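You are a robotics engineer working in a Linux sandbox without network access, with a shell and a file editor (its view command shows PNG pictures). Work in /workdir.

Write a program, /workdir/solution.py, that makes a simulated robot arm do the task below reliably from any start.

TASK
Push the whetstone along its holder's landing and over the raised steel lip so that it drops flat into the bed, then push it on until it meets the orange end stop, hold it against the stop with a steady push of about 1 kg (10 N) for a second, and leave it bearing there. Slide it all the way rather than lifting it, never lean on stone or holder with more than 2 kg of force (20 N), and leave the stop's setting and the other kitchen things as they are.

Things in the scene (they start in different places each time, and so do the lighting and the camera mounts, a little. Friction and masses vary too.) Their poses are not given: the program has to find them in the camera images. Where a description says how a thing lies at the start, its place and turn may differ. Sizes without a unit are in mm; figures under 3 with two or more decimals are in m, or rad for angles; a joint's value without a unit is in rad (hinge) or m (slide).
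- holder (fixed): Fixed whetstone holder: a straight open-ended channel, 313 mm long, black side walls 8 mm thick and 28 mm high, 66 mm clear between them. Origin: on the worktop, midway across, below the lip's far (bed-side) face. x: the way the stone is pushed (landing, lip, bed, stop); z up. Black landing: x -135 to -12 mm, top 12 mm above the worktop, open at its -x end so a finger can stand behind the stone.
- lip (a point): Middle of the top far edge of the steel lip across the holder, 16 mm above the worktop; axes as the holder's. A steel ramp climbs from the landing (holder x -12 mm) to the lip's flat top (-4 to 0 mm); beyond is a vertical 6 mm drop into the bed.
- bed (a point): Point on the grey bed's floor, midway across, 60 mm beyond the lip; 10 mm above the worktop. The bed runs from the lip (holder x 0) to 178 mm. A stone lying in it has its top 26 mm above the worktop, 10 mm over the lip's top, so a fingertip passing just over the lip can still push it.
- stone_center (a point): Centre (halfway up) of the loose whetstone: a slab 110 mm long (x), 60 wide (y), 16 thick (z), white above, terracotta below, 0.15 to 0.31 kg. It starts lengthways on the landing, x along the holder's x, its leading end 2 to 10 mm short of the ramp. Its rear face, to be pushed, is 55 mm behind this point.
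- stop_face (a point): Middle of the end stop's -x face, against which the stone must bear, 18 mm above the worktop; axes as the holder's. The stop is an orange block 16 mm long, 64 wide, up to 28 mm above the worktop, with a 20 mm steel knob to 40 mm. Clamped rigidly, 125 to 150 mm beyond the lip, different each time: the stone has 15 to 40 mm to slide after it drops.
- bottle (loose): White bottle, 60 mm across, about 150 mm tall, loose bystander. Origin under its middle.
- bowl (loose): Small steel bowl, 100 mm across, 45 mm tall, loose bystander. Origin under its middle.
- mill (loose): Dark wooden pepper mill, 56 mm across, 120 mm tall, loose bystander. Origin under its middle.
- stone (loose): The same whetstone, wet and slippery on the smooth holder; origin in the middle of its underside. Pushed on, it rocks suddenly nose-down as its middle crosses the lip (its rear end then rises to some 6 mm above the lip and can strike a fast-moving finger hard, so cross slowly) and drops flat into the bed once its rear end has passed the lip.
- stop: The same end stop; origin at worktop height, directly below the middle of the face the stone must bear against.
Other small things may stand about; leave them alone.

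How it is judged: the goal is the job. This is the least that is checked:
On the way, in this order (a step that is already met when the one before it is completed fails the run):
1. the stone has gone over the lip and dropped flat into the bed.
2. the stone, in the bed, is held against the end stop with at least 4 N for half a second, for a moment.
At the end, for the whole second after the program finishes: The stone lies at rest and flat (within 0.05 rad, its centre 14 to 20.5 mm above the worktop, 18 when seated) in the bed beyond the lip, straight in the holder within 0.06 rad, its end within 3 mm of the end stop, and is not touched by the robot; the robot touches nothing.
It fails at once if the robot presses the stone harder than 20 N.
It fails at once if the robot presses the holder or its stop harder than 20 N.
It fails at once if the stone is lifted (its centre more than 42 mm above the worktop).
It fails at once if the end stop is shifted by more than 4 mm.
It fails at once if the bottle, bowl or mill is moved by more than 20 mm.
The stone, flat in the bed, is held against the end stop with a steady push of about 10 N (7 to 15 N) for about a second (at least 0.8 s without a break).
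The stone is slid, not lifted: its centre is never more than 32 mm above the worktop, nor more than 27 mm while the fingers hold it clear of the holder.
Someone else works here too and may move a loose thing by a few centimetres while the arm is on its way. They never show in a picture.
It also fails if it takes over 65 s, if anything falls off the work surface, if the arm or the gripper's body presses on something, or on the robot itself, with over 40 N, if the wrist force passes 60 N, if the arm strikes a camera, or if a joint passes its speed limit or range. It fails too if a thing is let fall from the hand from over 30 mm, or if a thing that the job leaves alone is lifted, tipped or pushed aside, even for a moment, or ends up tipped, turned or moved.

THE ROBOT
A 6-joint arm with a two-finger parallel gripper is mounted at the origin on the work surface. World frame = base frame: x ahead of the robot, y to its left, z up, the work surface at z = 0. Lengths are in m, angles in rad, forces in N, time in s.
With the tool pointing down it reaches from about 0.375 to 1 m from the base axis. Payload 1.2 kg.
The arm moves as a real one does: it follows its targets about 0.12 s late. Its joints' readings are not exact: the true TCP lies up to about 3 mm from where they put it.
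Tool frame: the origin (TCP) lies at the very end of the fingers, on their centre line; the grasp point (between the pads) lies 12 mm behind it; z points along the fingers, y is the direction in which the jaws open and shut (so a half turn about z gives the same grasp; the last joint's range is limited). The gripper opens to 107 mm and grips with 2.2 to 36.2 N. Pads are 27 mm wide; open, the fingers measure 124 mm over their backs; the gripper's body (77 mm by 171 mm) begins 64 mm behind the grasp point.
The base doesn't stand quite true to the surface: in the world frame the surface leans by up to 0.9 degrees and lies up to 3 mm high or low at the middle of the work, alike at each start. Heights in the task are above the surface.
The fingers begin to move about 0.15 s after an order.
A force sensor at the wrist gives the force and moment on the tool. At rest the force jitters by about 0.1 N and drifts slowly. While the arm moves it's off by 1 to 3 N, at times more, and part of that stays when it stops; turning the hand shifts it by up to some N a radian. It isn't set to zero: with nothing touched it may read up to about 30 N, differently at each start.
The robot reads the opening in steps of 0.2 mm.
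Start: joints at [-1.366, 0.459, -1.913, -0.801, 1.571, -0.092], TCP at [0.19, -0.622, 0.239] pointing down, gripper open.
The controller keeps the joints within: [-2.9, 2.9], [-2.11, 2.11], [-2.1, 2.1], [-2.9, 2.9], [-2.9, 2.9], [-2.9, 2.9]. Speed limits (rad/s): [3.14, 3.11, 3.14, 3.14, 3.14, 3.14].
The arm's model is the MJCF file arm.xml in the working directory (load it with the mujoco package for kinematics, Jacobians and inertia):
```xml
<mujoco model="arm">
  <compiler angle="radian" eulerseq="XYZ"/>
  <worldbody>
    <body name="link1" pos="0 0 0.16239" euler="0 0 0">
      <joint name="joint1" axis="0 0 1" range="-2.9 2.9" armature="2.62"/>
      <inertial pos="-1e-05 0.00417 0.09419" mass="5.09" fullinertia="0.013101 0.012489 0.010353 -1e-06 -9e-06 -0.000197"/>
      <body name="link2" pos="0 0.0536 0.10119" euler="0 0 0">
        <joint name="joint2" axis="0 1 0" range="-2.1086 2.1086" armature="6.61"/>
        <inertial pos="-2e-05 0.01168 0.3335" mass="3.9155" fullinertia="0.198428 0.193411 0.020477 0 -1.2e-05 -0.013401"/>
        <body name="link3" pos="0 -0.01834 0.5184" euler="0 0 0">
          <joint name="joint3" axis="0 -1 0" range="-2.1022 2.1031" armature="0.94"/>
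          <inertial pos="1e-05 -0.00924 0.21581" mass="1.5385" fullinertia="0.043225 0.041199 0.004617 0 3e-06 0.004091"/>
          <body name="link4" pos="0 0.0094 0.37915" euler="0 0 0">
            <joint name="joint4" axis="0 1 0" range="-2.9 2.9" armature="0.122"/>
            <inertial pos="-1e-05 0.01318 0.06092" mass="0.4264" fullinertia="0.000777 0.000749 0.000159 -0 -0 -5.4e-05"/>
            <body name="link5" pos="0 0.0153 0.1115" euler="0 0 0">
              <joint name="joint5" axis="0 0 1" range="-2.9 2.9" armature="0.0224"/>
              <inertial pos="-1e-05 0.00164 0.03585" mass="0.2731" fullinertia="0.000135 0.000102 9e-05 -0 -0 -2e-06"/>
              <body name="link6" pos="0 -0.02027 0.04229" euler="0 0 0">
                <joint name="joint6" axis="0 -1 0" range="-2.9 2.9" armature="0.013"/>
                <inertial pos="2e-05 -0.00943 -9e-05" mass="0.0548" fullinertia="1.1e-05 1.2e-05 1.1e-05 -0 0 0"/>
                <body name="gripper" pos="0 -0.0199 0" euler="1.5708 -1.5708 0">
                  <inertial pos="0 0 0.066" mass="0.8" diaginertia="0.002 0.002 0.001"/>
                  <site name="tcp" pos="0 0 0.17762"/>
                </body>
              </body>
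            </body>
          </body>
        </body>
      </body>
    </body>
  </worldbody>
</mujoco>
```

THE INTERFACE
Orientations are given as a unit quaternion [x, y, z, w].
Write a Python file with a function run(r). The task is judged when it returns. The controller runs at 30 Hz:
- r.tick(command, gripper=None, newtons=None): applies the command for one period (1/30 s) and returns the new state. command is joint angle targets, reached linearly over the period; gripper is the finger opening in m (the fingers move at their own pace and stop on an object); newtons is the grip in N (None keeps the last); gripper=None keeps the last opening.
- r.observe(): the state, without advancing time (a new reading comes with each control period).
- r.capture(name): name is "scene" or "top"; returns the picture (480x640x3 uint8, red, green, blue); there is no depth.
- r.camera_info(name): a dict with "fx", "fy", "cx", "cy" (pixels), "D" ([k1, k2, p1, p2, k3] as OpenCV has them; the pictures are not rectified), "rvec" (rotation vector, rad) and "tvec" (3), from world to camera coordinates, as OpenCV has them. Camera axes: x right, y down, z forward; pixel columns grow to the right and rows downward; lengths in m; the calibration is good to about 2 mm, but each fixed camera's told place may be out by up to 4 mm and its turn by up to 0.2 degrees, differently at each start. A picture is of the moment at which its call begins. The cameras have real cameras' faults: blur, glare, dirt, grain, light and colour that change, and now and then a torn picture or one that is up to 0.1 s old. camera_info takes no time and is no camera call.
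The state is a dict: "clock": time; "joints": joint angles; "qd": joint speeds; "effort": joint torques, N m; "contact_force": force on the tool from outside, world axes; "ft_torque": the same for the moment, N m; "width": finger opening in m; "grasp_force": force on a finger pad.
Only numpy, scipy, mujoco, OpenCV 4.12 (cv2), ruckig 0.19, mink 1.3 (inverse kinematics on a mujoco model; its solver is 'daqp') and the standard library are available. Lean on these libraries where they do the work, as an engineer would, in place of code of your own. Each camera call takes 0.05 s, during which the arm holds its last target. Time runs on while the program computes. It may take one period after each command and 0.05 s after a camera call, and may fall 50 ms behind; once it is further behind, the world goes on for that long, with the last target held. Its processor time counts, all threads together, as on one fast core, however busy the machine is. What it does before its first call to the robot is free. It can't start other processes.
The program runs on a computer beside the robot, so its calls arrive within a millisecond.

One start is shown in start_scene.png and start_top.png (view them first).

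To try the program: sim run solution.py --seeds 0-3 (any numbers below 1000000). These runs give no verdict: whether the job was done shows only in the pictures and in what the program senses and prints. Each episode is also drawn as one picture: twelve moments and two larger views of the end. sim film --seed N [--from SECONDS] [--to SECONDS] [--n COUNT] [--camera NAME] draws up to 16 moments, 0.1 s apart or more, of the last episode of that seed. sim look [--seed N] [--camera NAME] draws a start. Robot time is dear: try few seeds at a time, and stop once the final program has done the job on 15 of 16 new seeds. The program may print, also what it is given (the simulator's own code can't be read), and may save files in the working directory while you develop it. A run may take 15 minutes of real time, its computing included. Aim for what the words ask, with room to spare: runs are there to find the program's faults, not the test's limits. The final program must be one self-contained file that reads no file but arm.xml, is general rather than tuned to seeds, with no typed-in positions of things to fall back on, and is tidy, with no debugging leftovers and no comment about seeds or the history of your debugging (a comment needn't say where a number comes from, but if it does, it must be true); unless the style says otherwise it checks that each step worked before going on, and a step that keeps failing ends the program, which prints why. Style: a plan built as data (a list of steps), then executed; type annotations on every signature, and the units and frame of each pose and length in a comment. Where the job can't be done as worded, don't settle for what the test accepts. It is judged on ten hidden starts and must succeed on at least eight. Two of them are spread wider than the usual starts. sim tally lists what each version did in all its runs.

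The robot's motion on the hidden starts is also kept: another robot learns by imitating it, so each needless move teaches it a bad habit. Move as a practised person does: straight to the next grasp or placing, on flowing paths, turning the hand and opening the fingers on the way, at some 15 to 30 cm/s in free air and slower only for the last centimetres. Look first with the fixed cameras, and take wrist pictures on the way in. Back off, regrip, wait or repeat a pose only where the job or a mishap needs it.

View /workdir/start_scene.png

View /workdir/start_top.png

```bash
cd /workdir; ls -la; cat arm.xml; sim --help; sim run --help; sim look --help; sim film --help; nproc; python -V
```

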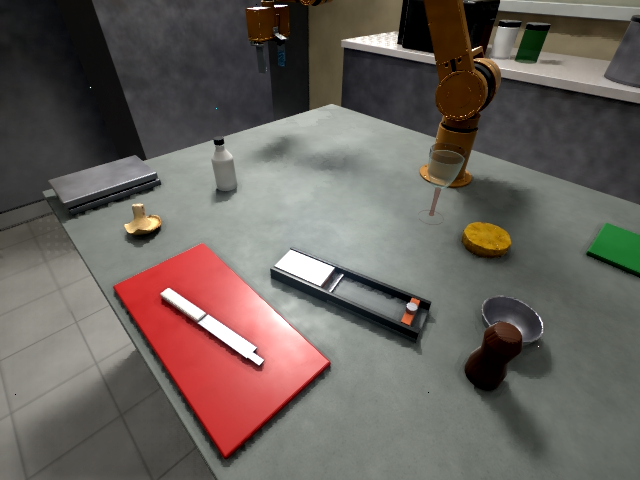

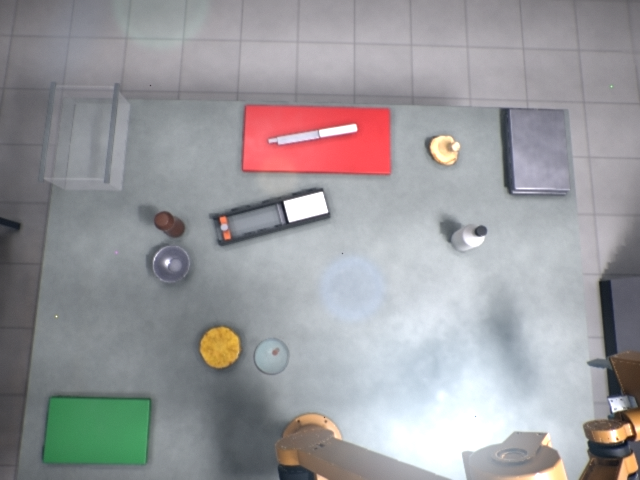

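```text
total 692
drwxr-xr-x  3 agent agent   4096 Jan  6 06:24 .
drwxr-xr-x 23 root  root    4096 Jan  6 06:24 ..
-rw-r--r--  1 agent agent   2074 Jan  1  1970 arm.xml
drwxr-xr-x  2 agent agent   4096 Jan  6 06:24 pics
-rw-r--r--  1 agent agent 337604 Jan  1  1970 start_scene.png
-rw-r--r--  1 agent agent 351213 Jan  1  1970 start_top.png
<mujoco model="arm">
  <compiler angle="radian" eulerseq="XYZ"/>
  <worldbody>
    <body name="link1" pos="0 0 0.16239" euler="0 0 0">
      <joint name="joint1" axis="0 0 1" range="-2.9 2.9" armature="2.62"/>
      <inertial pos="-1e-05 0.00417 0.09419" mass="5.09" fullinertia="0.013101 0.012489 0.010353 -1e-06 -9e-06 -0.000197"/>
      <body name="link2" pos="0 0.0536 0.10119" euler="0 0 0">
        <joint name="joint2" axis="0 1 0" range="-2.1086 2.1086" armature="6.61"/>
        <inertial pos="-2e-05 0.01168 0.3335" mass="3.9155" fullinertia="0.198428 0.193411 0.020477 0 -1.2e-05 -0.013401"/>
        <body name="link3" pos="0 -0.01834 0.5184" euler="0 0 0">
          <joint name="joint3" axis="0 -1 0" range="-2.1022 2.1031" armature="0.94"/>
          <inertial pos="1e-05 -0.00924 0.21581" mass="1.5385" fullinertia="0.043225 0.041199 0.004617 0 3e-06 0.004091"/>
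          <body name="link4" pos="0 0.0094 0.37915" euler="0 0 0">
            <joint name="joint4" axis="0 1 0" range="-2.9 2.9" armature="0.122"/>
            <inertial pos="-1e-05 0.01318 0.06092" mass="0.4264" fullinertia="0.000777 0.000749 0.000159 -0 -0 -5.4e-05"/>
            <body name="link5" pos="0 0.0153 0.1115" euler="0 0 0">
              <joint name="joint5" axis="0 0 1" range="-2.9 2.9" armature="0.0224"/>
              <inertial pos="-1e-05 0.00164 0.03585" mass="0.2731" fullinertia="0.000135 0.000102 9e-05 -0 -0 -2e-06"/>
              <body name="link6" pos="0 -0.02027 0.04229" euler="0 0 0">
                <joint name="joint6" axis="0 -1 0" range="-2.9 2.9" armature="0.013"/>
                <inertial pos="2e-05 -0.00943 -9e-05" mass="0.0548" fullinertia="1.1e-05 1.2e-05 1.1e-05 -0 0 0"/>
                <body name="gripper" pos="0 -0.0199 0" euler="1.5708 -1.5708 0">
                  <inertial pos="0 0 0.066" mass="0.8" diaginertia="0.002 0.002 0.001"/>
                  <site name="tcp" pos="0 0 0.17762"/>
                </body>
              </body>
            </body>
          </body>
        </body>
      </body>
    </body>
  </worldbody>
</mujoco>usage: sim [-h] {run,look,film,tally} ...

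positional arguments:
  {run,look,film,tally}

options:
  -h, --help            show this help message and exit
usage: sim run [-h] [--seeds SEEDS] [--film] program

positional arguments:
  program

options:
  -h, --help     show this help message and exit
  --seeds SEEDS
  --film
usage: sim look [-h] [--seed SEED] [--camera CAMERA]

options:
  -h, --help       show this help message and exit
  --seed SEED
  --camera CAMERA
usage: sim film [-h] [--seed SEED] [--from START] [--to STOP] [--n N]
                [--camera CAMERA]

options:
  -h, --help       show this help message and exit
  --seed SEED
  --from START
  --to STOP
  --n N
  --camera CAMERA
4
Python 3.13.15
```

```bash
cd /workdir; for s in 1 2; do sim look --seed $s; done; sim look --seed 3 --camera top; ls pics; sim tally
```

```text
picture: /workdir/pics/look_1.png
picture: /workdir/pics/look_2.png
picture: /workdir/pics/look_3.png
look_1.png
look_2.png
look_3.png
no runs yet
```

View /workdir/pics/look_1.png

View /workdir/pics/look_2.png

View /workdir/pics/look_3.png

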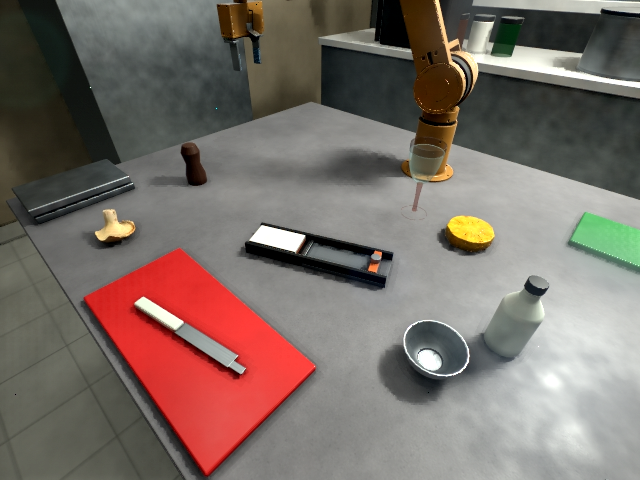

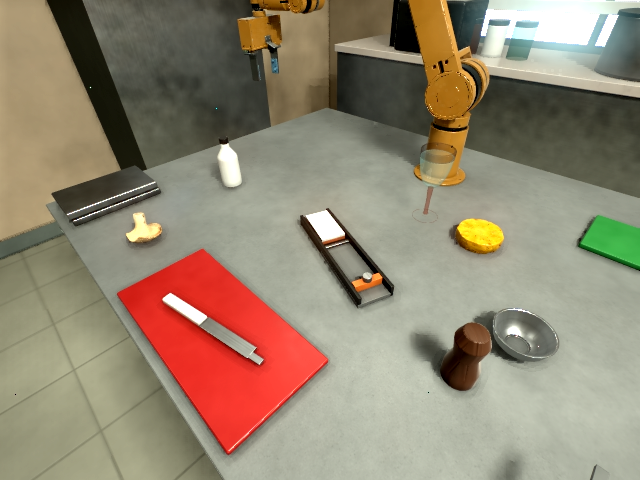

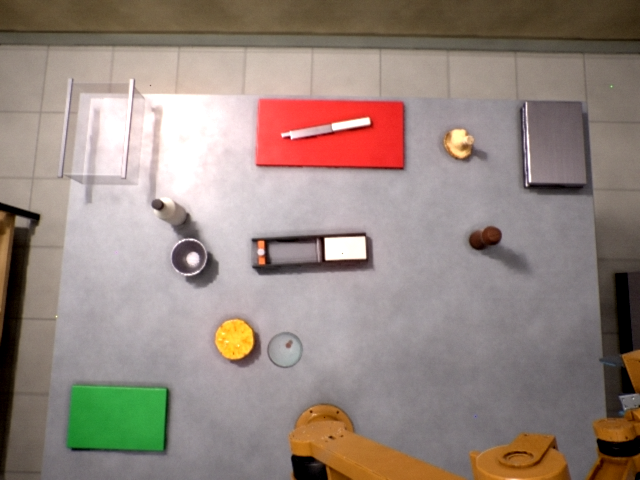

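```bash
cd /workdir; mkdir -p data; cat > probe.py <<'E'
import numpy as np, pickle, os, glob
def run(r):
    n=len(glob.glob('data/s*.pkl'))
    d={'info':{c:r.camera_info(c) for c in('scene','top')},'obs':r.observe()}
    d['img']={c:[r.capture(c) for _ in range(3)] for c in('scene','top')}
    print(n,d['info'],d['obs'])
    import hashlib
    pickle.dump(d,open('data/s_%s.pkl'%hashlib.md5(d['img']['top'][0].tobytes()).hexdigest()[:6],'wb'))
E
time sim run probe.py --seeds 0-11; ls -ltr data
```

```text
seed 0: ran (1.6 s)
  peaks (forces smoothed over 0.04 s; joint_speed as a share of its limit): {'wrist_N': 0.02, 'joint_speed': 0.0}
  printed:
    0 {'scene': {'fx': 332.13333333333327, 'fy': 332.13333333333327, 'cx': 319.5, 'cy': 239.5, 'D': array([0.0016, 0.    , 0.    , 0.    , 0.    ]), 'rvec': array([ 0.97606047,  2.39310809, -1.11033364]), 'tvec': array([ 0.36256529, -0.21128453,  1.0713795 ])}, 'top': {'fx': 435.06, 'fy': 434.46, 'cx': 317.55, 'cy': 239.66, 'D': array([-0.05533,  0.06123, -0.00026,  0.00124, -0.02078]), 'rvec': array([ 2.13755329, -2.14915016,  0.17380533]), 'tvec': array([1.00266495e-03, 5.35084921e-01, 1.10428328e+00])}} {'clock': 0.0, 'joints': array([-1.36642222,  0.45911202, -1.91324809, -0.80003379,  1.57079841,
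           -0.09244542]), 'qd': array([ 3.72314014e-04, -1.98465102e-04, -9.63555778e-04, -2.87677925e-04,
           -5.26415734e-04,  8.86671248e-05]), 'effort': array([ 1.46838747e-01, -2.08356351e+01,  8.18272770e+00, -1.95651474e+00,
            3.93791001e-04,  3.21659705e-03]), 'contact_force': array([  4.43743777,   8.38152759, -14.02966647]), 'ft_torque': array([ 0.28283368, -0.01833343,  0.07960919]), 'grasp_force': 0.0, 'width': 0.10666400000000001}
seed 1: ran (1.6 s)
  peaks (forces smoothed over 0.04 s; joint_speed as a share of its limit): {'wrist_N': 0.02, 'joint_speed': 0.0}
  printed:
    0 {'scene': {'fx': 332.13333333333327, 'fy': 332.13333333333327, 'cx': 319.5, 'cy': 239.5, 'D': array([0.0016, 0.    , 0.    , 0.    , 0.    ]), 'rvec': array([ 1.01919959,  2.34655945, -1.1133433 ]), 'tvec': array([ 0.33782921, -0.22280018,  1.05276037])}, 'top': {'fx': 435.06, 'fy': 434.46, 'cx': 317.55, 'cy': 239.66, 'D': array([-0.05533,  0.06123, -0.00026,  0.00124, -0.02078]), 'rvec': array([ 2.11577719, -2.15828223,  0.17866968]), 'tvec': array([0.02117269, 0.53312439, 1.124567  ])}} {'clock': 0.0, 'joints': array([-1.36640103,  0.45913144, -1.91327764, -0.80005489,  1.5708044 ,
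           -0.09238937]), 'qd': array([-1.95021098e-04,  2.01466585e-04, -8.42552979e-04,  1.96258595e-05,
            1.05230079e-03,  8.04513749e-04]), 'effort': array([ 1.48569907e-01, -2.08461035e+01,  8.18667881e+00, -1.95532920e+00,
            9.21539861e-03,  7.45746633e-03]), 'contact_force': array([ 1.20747288, -8.09532625, -3.62057146]), 'ft_torque': array([0.02922756, 0.00131441, 0.02284033]), 'grasp_force': 0.0, 'width': 0.10666400000000001}
seed 2: ran (1.6 s)
  peaks (forces smoothed over 0.04 s; joint_speed as a share of its limit): {'wrist_N': 0.02, 'joint_speed': 0.0}
  printed:
    0 {'scene': {'fx': 332.13333333333327, 'fy': 332.13333333333327, 'cx': 319.5, 'cy': 239.5, 'D': array([0.0016, 0.    , 0.    , 0.    , 0.    ]), 'rvec': array([ 0.99535361,  2.37917091, -1.15501691]), 'tvec': array([ 0.38284894, -0.21524519,  1.07681059])}, 'top': {'fx': 435.06, 'fy': 434.46, 'cx': 317.55, 'cy': 239.66, 'D': array([-0.05533,  0.06123, -0.00026,  0.00124, -0.02078]), 'rvec': array([ 2.17138288, -2.13384295,  0.20361742]), 'tvec': array([-0.00959447,  0.53738591,  1.12922026])}} {'clock': 0.0, 'joints': array([-1.3663725 ,  0.45913217, -1.91326401, -0.80003577,  1.57078134,
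           -0.09237237]), 'qd': array([-0.00029733, -0.00031076,  0.00037974,  0.00034978,  0.00065477,
           -0.00051459]), 'effort': array([ 1.46867425e-01, -2.08531404e+01,  8.18241573e+00, -1.95667389e+00,
            1.11816333e-03, -5.72712654e-03]), 'contact_force': array([ -0.33309202,  -2.99851799, -12.06781628]), 'ft_torque': array([ 0.06124142, -0.18207421,  0.04506795]), 'grasp_force': 0.0, 'width': 0.10666400000000001}
seed 3: ran (1.6 s)
  peaks (forces smoothed over 0.04 s; joint_speed as a share of its limit): {'wrist_N': 0.02, 'joint_speed': 0.0}
  printed:
    0 {'scene': {'fx': 332.13333333333327, 'fy': 332.13333333333327, 'cx': 319.5, 'cy': 239.5, 'D': array([0.0016, 0.    , 0.    , 0.    , 0.    ]), 'rvec': array([ 1.00113253,  2.37554165, -1.126389  ]), 'tvec': array([ 0.37406256, -0.21868995,  1.07231361])}, 'top': {'fx': 435.06, 'fy': 434.46, 'cx': 317.55, 'cy': 239.66, 'D': array([-0.05533,  0.06123, -0.00026,  0.00124, -0.02078]), 'rvec': array([ 2.17631206, -2.12718089,  0.13273799]), 'tvec': array([0.01359733, 0.51757561, 1.14359071])}} {'clock': 0.0, 'joints': array([-1.36639306,  0.45912835, -1.91328518, -0.80003818,  1.57083292,
           -0.09240053]), 'qd': array([-4.32439101e-04,  4.66756040e-04, -5.21888101e-05,  5.13089395e-04,
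           -4.41330170e-06, -3.21925076e-04]), 'effort': array([ 1.40185851e-01, -2.08649631e+01,  8.18061725e+00, -1.94771766e+00,
            4.88529438e-03, -1.12146144e-03]), 'contact_force': array([3.98804195, 0.06125553, 0.52339928]), 'ft_torque': array([-0.01174436, -0.05009115,  0.03907633]), 'grasp_force': 0.0, 'width': 0.10666400000000001}
seed 4: ran (1.6 s)
  peaks (forces smoothed over 0.04 s; joint_speed as a share of its limit): {'wrist_N': 0.02, 'joint_speed': 0.0}
  printed:
    3 {'scene': {'fx': 332.13333333333327, 'fy': 332.13333333333327, 'cx': 319.5, 'cy': 239.5, 'D': array([0.0016, 0.    , 0.    , 0.    , 0.    ]), 'rvec': array([ 1.02133711,  2.33527486, -1.1441873 ]), 'tvec': array([ 0.32827398, -0.20877505,  1.09619182])}, 'top': {'fx': 435.06, 'fy': 434.46, 'cx': 317.55, 'cy': 239.66, 'D': array([-0.05533,  0.06123, -0.00026,  0.00124, -0.02078]), 'rvec': array([ 2.14305138, -2.11681273,  0.16573996]), 'tvec': array([0.00992954, 0.53704883, 1.12754258])}} {'clock': 0.0, 'joints': array([-1.36639603,  0.45913233, -1.91327   , -0.80002119,  1.57080882,
           -0.09240198]), 'qd': array([-0.00012761,  0.00025112, -0.00037533, -0.00031244, -0.000221  ,
            0.00028382]), 'effort': array([ 1.45475205e-01, -2.08593344e+01,  8.18058149e+00, -1.95350810e+00,
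           -6.02120751e-03, -4.34516381e-03]), 'contact_force': array([-10.0129921 ,  -0.90777682,  -2.9883649 ]), 'ft_torque': array([-0.04701547,  0.27384284,  0.09118403]), 'grasp_force': 0.0, 'width': 0.10666400000000001}
seed 5: ran (1.6 s)
  peaks (forces smoothed over 0.04 s; joint_speed as a share of its limit): {'wrist_N': 0.02, 'joint_speed': 0.0}
  printed:
    3 {'scene': {'fx': 332.13333333333327, 'fy': 332.13333333333327, 'cx': 319.5, 'cy': 239.5, 'D': array([0.0016, 0.    , 0.    , 0.    , 0.    ]), 'rvec': array([ 0.93746792,  2.39338639, -1.125897  ]), 'tvec': array([ 0.39055463, -0.1920931 ,  1.05802807])}, 'top': {'fx': 435.06, 'fy': 434.46, 'cx': 317.55, 'cy': 239.66, 'D': array([-0.05533,  0.06123, -0.00026,  0.00124, -0.02078]), 'rvec': array([ 2.13876262, -2.16691695,  0.18617207]), 'tvec': array([0.00876419, 0.52588912, 1.12184019])}} {'clock': 0.0, 'joints': array([-1.36639146,  0.45910986, -1.91327551, -0.80007049,  1.57081284,
           -0.09242861]), 'qd': array([ 1.84989898e-04,  9.22689765e-04, -5.41946308e-04, -6.78476420e-04,
            4.10511177e-04,  7.57677973e-05]), 'effort': array([ 1.46264846e-01, -2.08739657e+01,  8.17258552e+00, -1.94982863e+00,
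           -8.16382588e-03,  3.73998098e-03]), 'contact_force': array([ 1.8567216 , -9.83606802, -1.94539767]), 'ft_torque': array([-0.679332  , -0.07029888, -0.3041082 ]), 'grasp_force': 0.0, 'width': 0.10666400000000001}
seed 6: ran (1.6 s)
  peaks (forces smoothed over 0.04 s; joint_speed as a share of its limit): {'wrist_N': 0.02, 'joint_speed': 0.0}
  printed:
    3 {'scene': {'fx': 332.13333333333327, 'fy': 332.13333333333327, 'cx': 319.5, 'cy': 239.5, 'D': array([0.0016, 0.    , 0.    , 0.    , 0.    ]), 'rvec': array([ 1.00679405,  2.37619408, -1.10711486]), 'tvec': array([ 0.34864765, -0.22031962,  1.06875986])}, 'top': {'fx': 435.06, 'fy': 434.46, 'cx': 317.55, 'cy': 239.66, 'D': array([-0.05533,  0.06123, -0.00026,  0.00124, -0.02078]), 'rvec': array([ 2.16526037, -2.13877216,  0.15484407]), 'tvec': array([-0.01001216,  0.53999049,  1.12489719])}} {'clock': 0.0, 'joints': array([-1.36642412,  0.45910638, -1.91327627, -0.80004727,  1.5707743 ,
           -0.09237603]), 'qd': array([-4.81452973e-04,  7.64179863e-04, -8.15324430e-05, -3.77213859e-04,
           -1.05173810e-04,  3.45027031e-04]), 'effort': array([ 1.42992813e-01, -2.08601770e+01,  8.18188754e+00, -1.94602695e+00,
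            8.75826770e-03,  3.59307376e-03]), 'contact_force': array([-4.31435436, 11.20044636,  1.23464116]), 'ft_torque': array([ 0.34649619,  0.15980094, -0.31316431]), 'grasp_force': 0.0, 'width': 0.10666400000000001}
seed 7: ran (1.6 s)
  peaks (forces smoothed over 0.04 s; joint_speed as a share of its limit): {'wrist_N': 0.02, 'joint_speed': 0.0}
  printed:
    4 {'scene': {'fx': 332.13333333333327, 'fy': 332.13333333333327, 'cx': 319.5, 'cy': 239.5, 'D': array([0.0016, 0.    , 0.    , 0.    , 0.    ]), 'rvec': array([ 0.99524064,  2.37356325, -1.15950669]), 'tvec': array([ 0.37909686, -0.20839979,  1.0358114 ])}, 'top': {'fx': 435.06, 'fy': 434.46, 'cx': 317.55, 'cy': 239.66, 'D': array([-0.05533,  0.06123, -0.00026,  0.00124, -0.02078]), 'rvec': array([ 2.1591681 , -2.09981454,  0.16618092]), 'tvec': array([0.00740927, 0.53086668, 1.10735869])}} {'clock': 0.0, 'joints': array([-1.36641636,  0.45913306, -1.91328079, -0.80007863,  1.57080899,
           -0.09242174]), 'qd': array([-3.65093019e-04,  8.78349986e-05, -9.86245122e-05,  1.27655620e-04,
            8.37938244e-04, -3.85563425e-04]), 'effort': array([ 1.45267915e-01, -2.08511764e+01,  8.17541700e+00, -1.93841368e+00,
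           -4.99879255e-03, -1.10786242e-02]), 'contact_force': array([ 2.3631506 , -7.85747902,  0.85255747]), 'ft_torque': array([-0.1770393 , -0.06729492, -0.08042005]), 'grasp_force': 0.0, 'width': 0.10666400000000001}
seed 8: ran (1.6 s)
  peaks (forces smoothed over 0.04 s; joint_speed as a share of its limit): {'wrist_N': 0.02, 'joint_speed': 0.0}
  printed:
    7 {'scene': {'fx': 332.13333333333327, 'fy': 332.13333333333327, 'cx': 319.5, 'cy': 239.5, 'D': array([0.0016, 0.    , 0.    , 0.    , 0.    ]), 'rvec': array([ 1.01130672,  2.29655822, -1.20057198]), 'tvec': array([ 0.35343186, -0.17779872,  1.08978189])}, 'top': {'fx': 435.06, 'fy': 434.46, 'cx': 317.55, 'cy': 239.66, 'D': array([-0.05533,  0.06123, -0.00026,  0.00124, -0.02078]), 'rvec': array([ 2.19162451, -2.13569392,  0.18240607]), 'tvec': array([-0.02122909,  0.53385596,  1.12786781])}} {'clock': 0.0, 'joints': array([-1.36639969,  0.45911848, -1.91331404, -0.80002384,  1.57082351,
           -0.0923694 ]), 'qd': array([-3.21502522e-04,  3.22637933e-04, -1.03039751e-04,  6.49288970e-05,
            1.74145642e-04,  2.88814044e-04]), 'effort': array([ 1.44068025e-01, -2.08665969e+01,  8.16877329e+00, -1.93865616e+00,
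           -7.00994483e-03, -2.78262131e-03]), 'contact_force': array([-0.20774704,  0.31100107,  7.13736238]), 'ft_torque': array([ 0.10933006, -0.03590825,  0.00711316]), 'grasp_force': 0.0, 'width': 0.10666400000000001}
seed 9: ran (1.6 s)
  peaks (forces smoothed over 0.04 s; joint_speed as a share of its limit): {'wrist_N': 0.02, 'joint_speed': 0.0}
  printed:
    7 {'scene': {'fx': 332.13333333333327, 'fy': 332.13333333333327, 'cx': 319.5, 'cy': 239.5, 'D': array([0.0016, 0.    , 0.    , 0.    , 0.    ]), 'rvec': array([ 0.95606786,  2.36771442, -1.16179879]), 'tvec': array([ 0.37516753, -0.19248963,  1.06784086])}, 'top': {'fx': 435.06, 'fy': 434.46, 'cx': 317.55, 'cy': 239.66, 'D': array([-0.05533,  0.06123, -0.00026,  0.00124, -0.02078]), 'rvec': array([ 2.11132557, -2.16634419,  0.18222678]), 'tvec': array([0.01857139, 0.54115755, 1.12715562])}} {'clock': 0.0, 'joints': array([-1.36637419,  0.45910155, -1.91324255, -0.79999795,  1.57077536,
           -0.09238648]), 'qd': array([-6.23965974e-04, -2.02795920e-04, -3.83622873e-04,  2.21025239e-06,
            2.97910912e-04, -3.03526393e-04]), 'effort': array([ 1.40214536e-01, -2.08549740e+01,  8.18271295e+00, -1.96067586e+00,
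           -6.72582454e-03,  1.04900706e-02]), 'contact_force': array([-4.3513857 , -2.90203154, -6.12369902]), 'ft_torque': array([-0.08509068,  0.01460682,  0.04794344]), 'grasp_force': 0.0, 'width': 0.10666400000000001}
seed 10: ran (1.6 s)
  peaks (forces smoothed over 0.04 s; joint_speed as a share of its limit): {'wrist_N': 0.02, 'joint_speed': 0.0}
  printed:
    7 {'scene': {'fx': 332.13333333333327, 'fy': 332.13333333333327, 'cx': 319.5, 'cy': 239.5, 'D': array([0.0016, 0.    , 0.    , 0.    , 0.    ]), 'rvec': array([ 0.96268589,  2.41404443, -1.11615679]), 'tvec': array([ 0.38459538, -0.22919152,  1.05639848])}, 'top': {'fx': 435.06, 'fy': 434.46, 'cx': 317.55, 'cy': 239.66, 'D': array([-0.05533,  0.06123, -0.00026,  0.00124, -0.02078]), 'rvec': array([ 2.1956109 , -2.14009264,  0.13950591]), 'tvec': array([-0.01902433,  0.51466307,  1.15453191])}} {'clock': 0.0, 'joints': array([-1.3664013 ,  0.45915349, -1.91327579, -0.80002285,  1.57081489,
           -0.0924181 ]), 'qd': array([ 0.00022825,  0.00029973,  0.00036722, -0.00022269,  0.00036257,
            0.00012813]), 'effort': array([ 1.40449661e-01, -2.08626176e+01,  8.17463126e+00, -1.94635697e+00,
            1.13777208e-02,  3.45549153e-04]), 'contact_force': array([ 2.88778354, 14.58476437,  8.49908488]), 'ft_torque': array([-0.17788091,  0.34208459, -0.51521423]), 'grasp_force': 0.0, 'width': 0.10666400000000001}
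seed 11: ran (1.6 s)
  peaks (forces smoothed over 0.04 s; joint_speed as a share of its limit): {'wrist_N': 0.02, 'joint_speed': 0.0}
  printed:
    8 {'scene': {'fx': 332.13333333333327, 'fy': 332.13333333333327, 'cx': 319.5, 'cy': 239.5, 'D': array([0.0016, 0.    , 0.    , 0.    , 0.    ]), 'rvec': array([ 0.96332084,  2.38099396, -1.14223826]), 'tvec': array([ 0.35726509, -0.20030253,  1.07081464])}, 'top': {'fx': 435.06, 'fy': 434.46, 'cx': 317.55, 'cy': 239.66, 'D': array([-0.05533,  0.06123, -0.00026,  0.00124, -0.02078]), 'rvec': array([ 2.12776909, -2.14333814,  0.15570908]), 'tvec': array([0.02362148, 0.53260411, 1.13718058])}} {'clock': 0.0, 'joints': array([-1.36637541,  0.45912426, -1.91330562, -0.80009177,  1.57081541,
           -0.09237162]), 'qd': array([ 3.00426493e-04, -1.60898035e-04, -8.74469215e-04, -6.38606302e-04,
            3.57745620e-05, -9.72852520e-05]), 'effort': array([ 1.39693185e-01, -2.08630350e+01,  8.16978664e+00, -1.93947433e+00,
            4.30050576e-03, -1.68557554e-02]), 'contact_force': array([-6.58022447,  4.24341756, -5.08434611]), 'ft_torque': array([ 0.03527798, -0.00433802, -0.04256   ]), 'grasp_force': 0.0, 'width': 0.10666400000000001}
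12 run
total 64848
-rw-r--r-- 1 agent agent 5531041 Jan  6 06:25 s_46c69b.pkl
-rw-r--r-- 1 agent agent 5531041 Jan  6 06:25 s_0c0596.pkl
-rw-r--r-- 1 agent agent 5531041 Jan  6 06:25 s_f632fe.pkl
-rw-r--r-- 1 agent agent 5531041 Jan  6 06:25 s_7651ce.pkl
-rw-r--r-- 1 agent agent 5531041 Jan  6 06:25 s_99de46.pkl
-rw-r--r-- 1 agent agent 5531041 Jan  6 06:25 s_266889.pkl
-rw-r--r-- 1 agent agent 5531041 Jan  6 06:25 s_5c3599.pkl
-rw-r--r-- 1 agent agent 5531041 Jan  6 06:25 s_19aef8.pkl
-rw-r--r-- 1 agent agent 5531041 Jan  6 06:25 s_c1158e.pkl
-rw-r--r-- 1 agent agent 5531041 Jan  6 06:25 s_1f8578.pkl
-rw-r--r-- 1 agent agent 5531041 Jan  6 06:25 s_08b5c3.pkl
-rw-r--r-- 1 agent agent 5531041 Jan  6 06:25 s_ad1876.pkl

real	0m17.290s
user	0m0.025s
sys	0m0.004s
```

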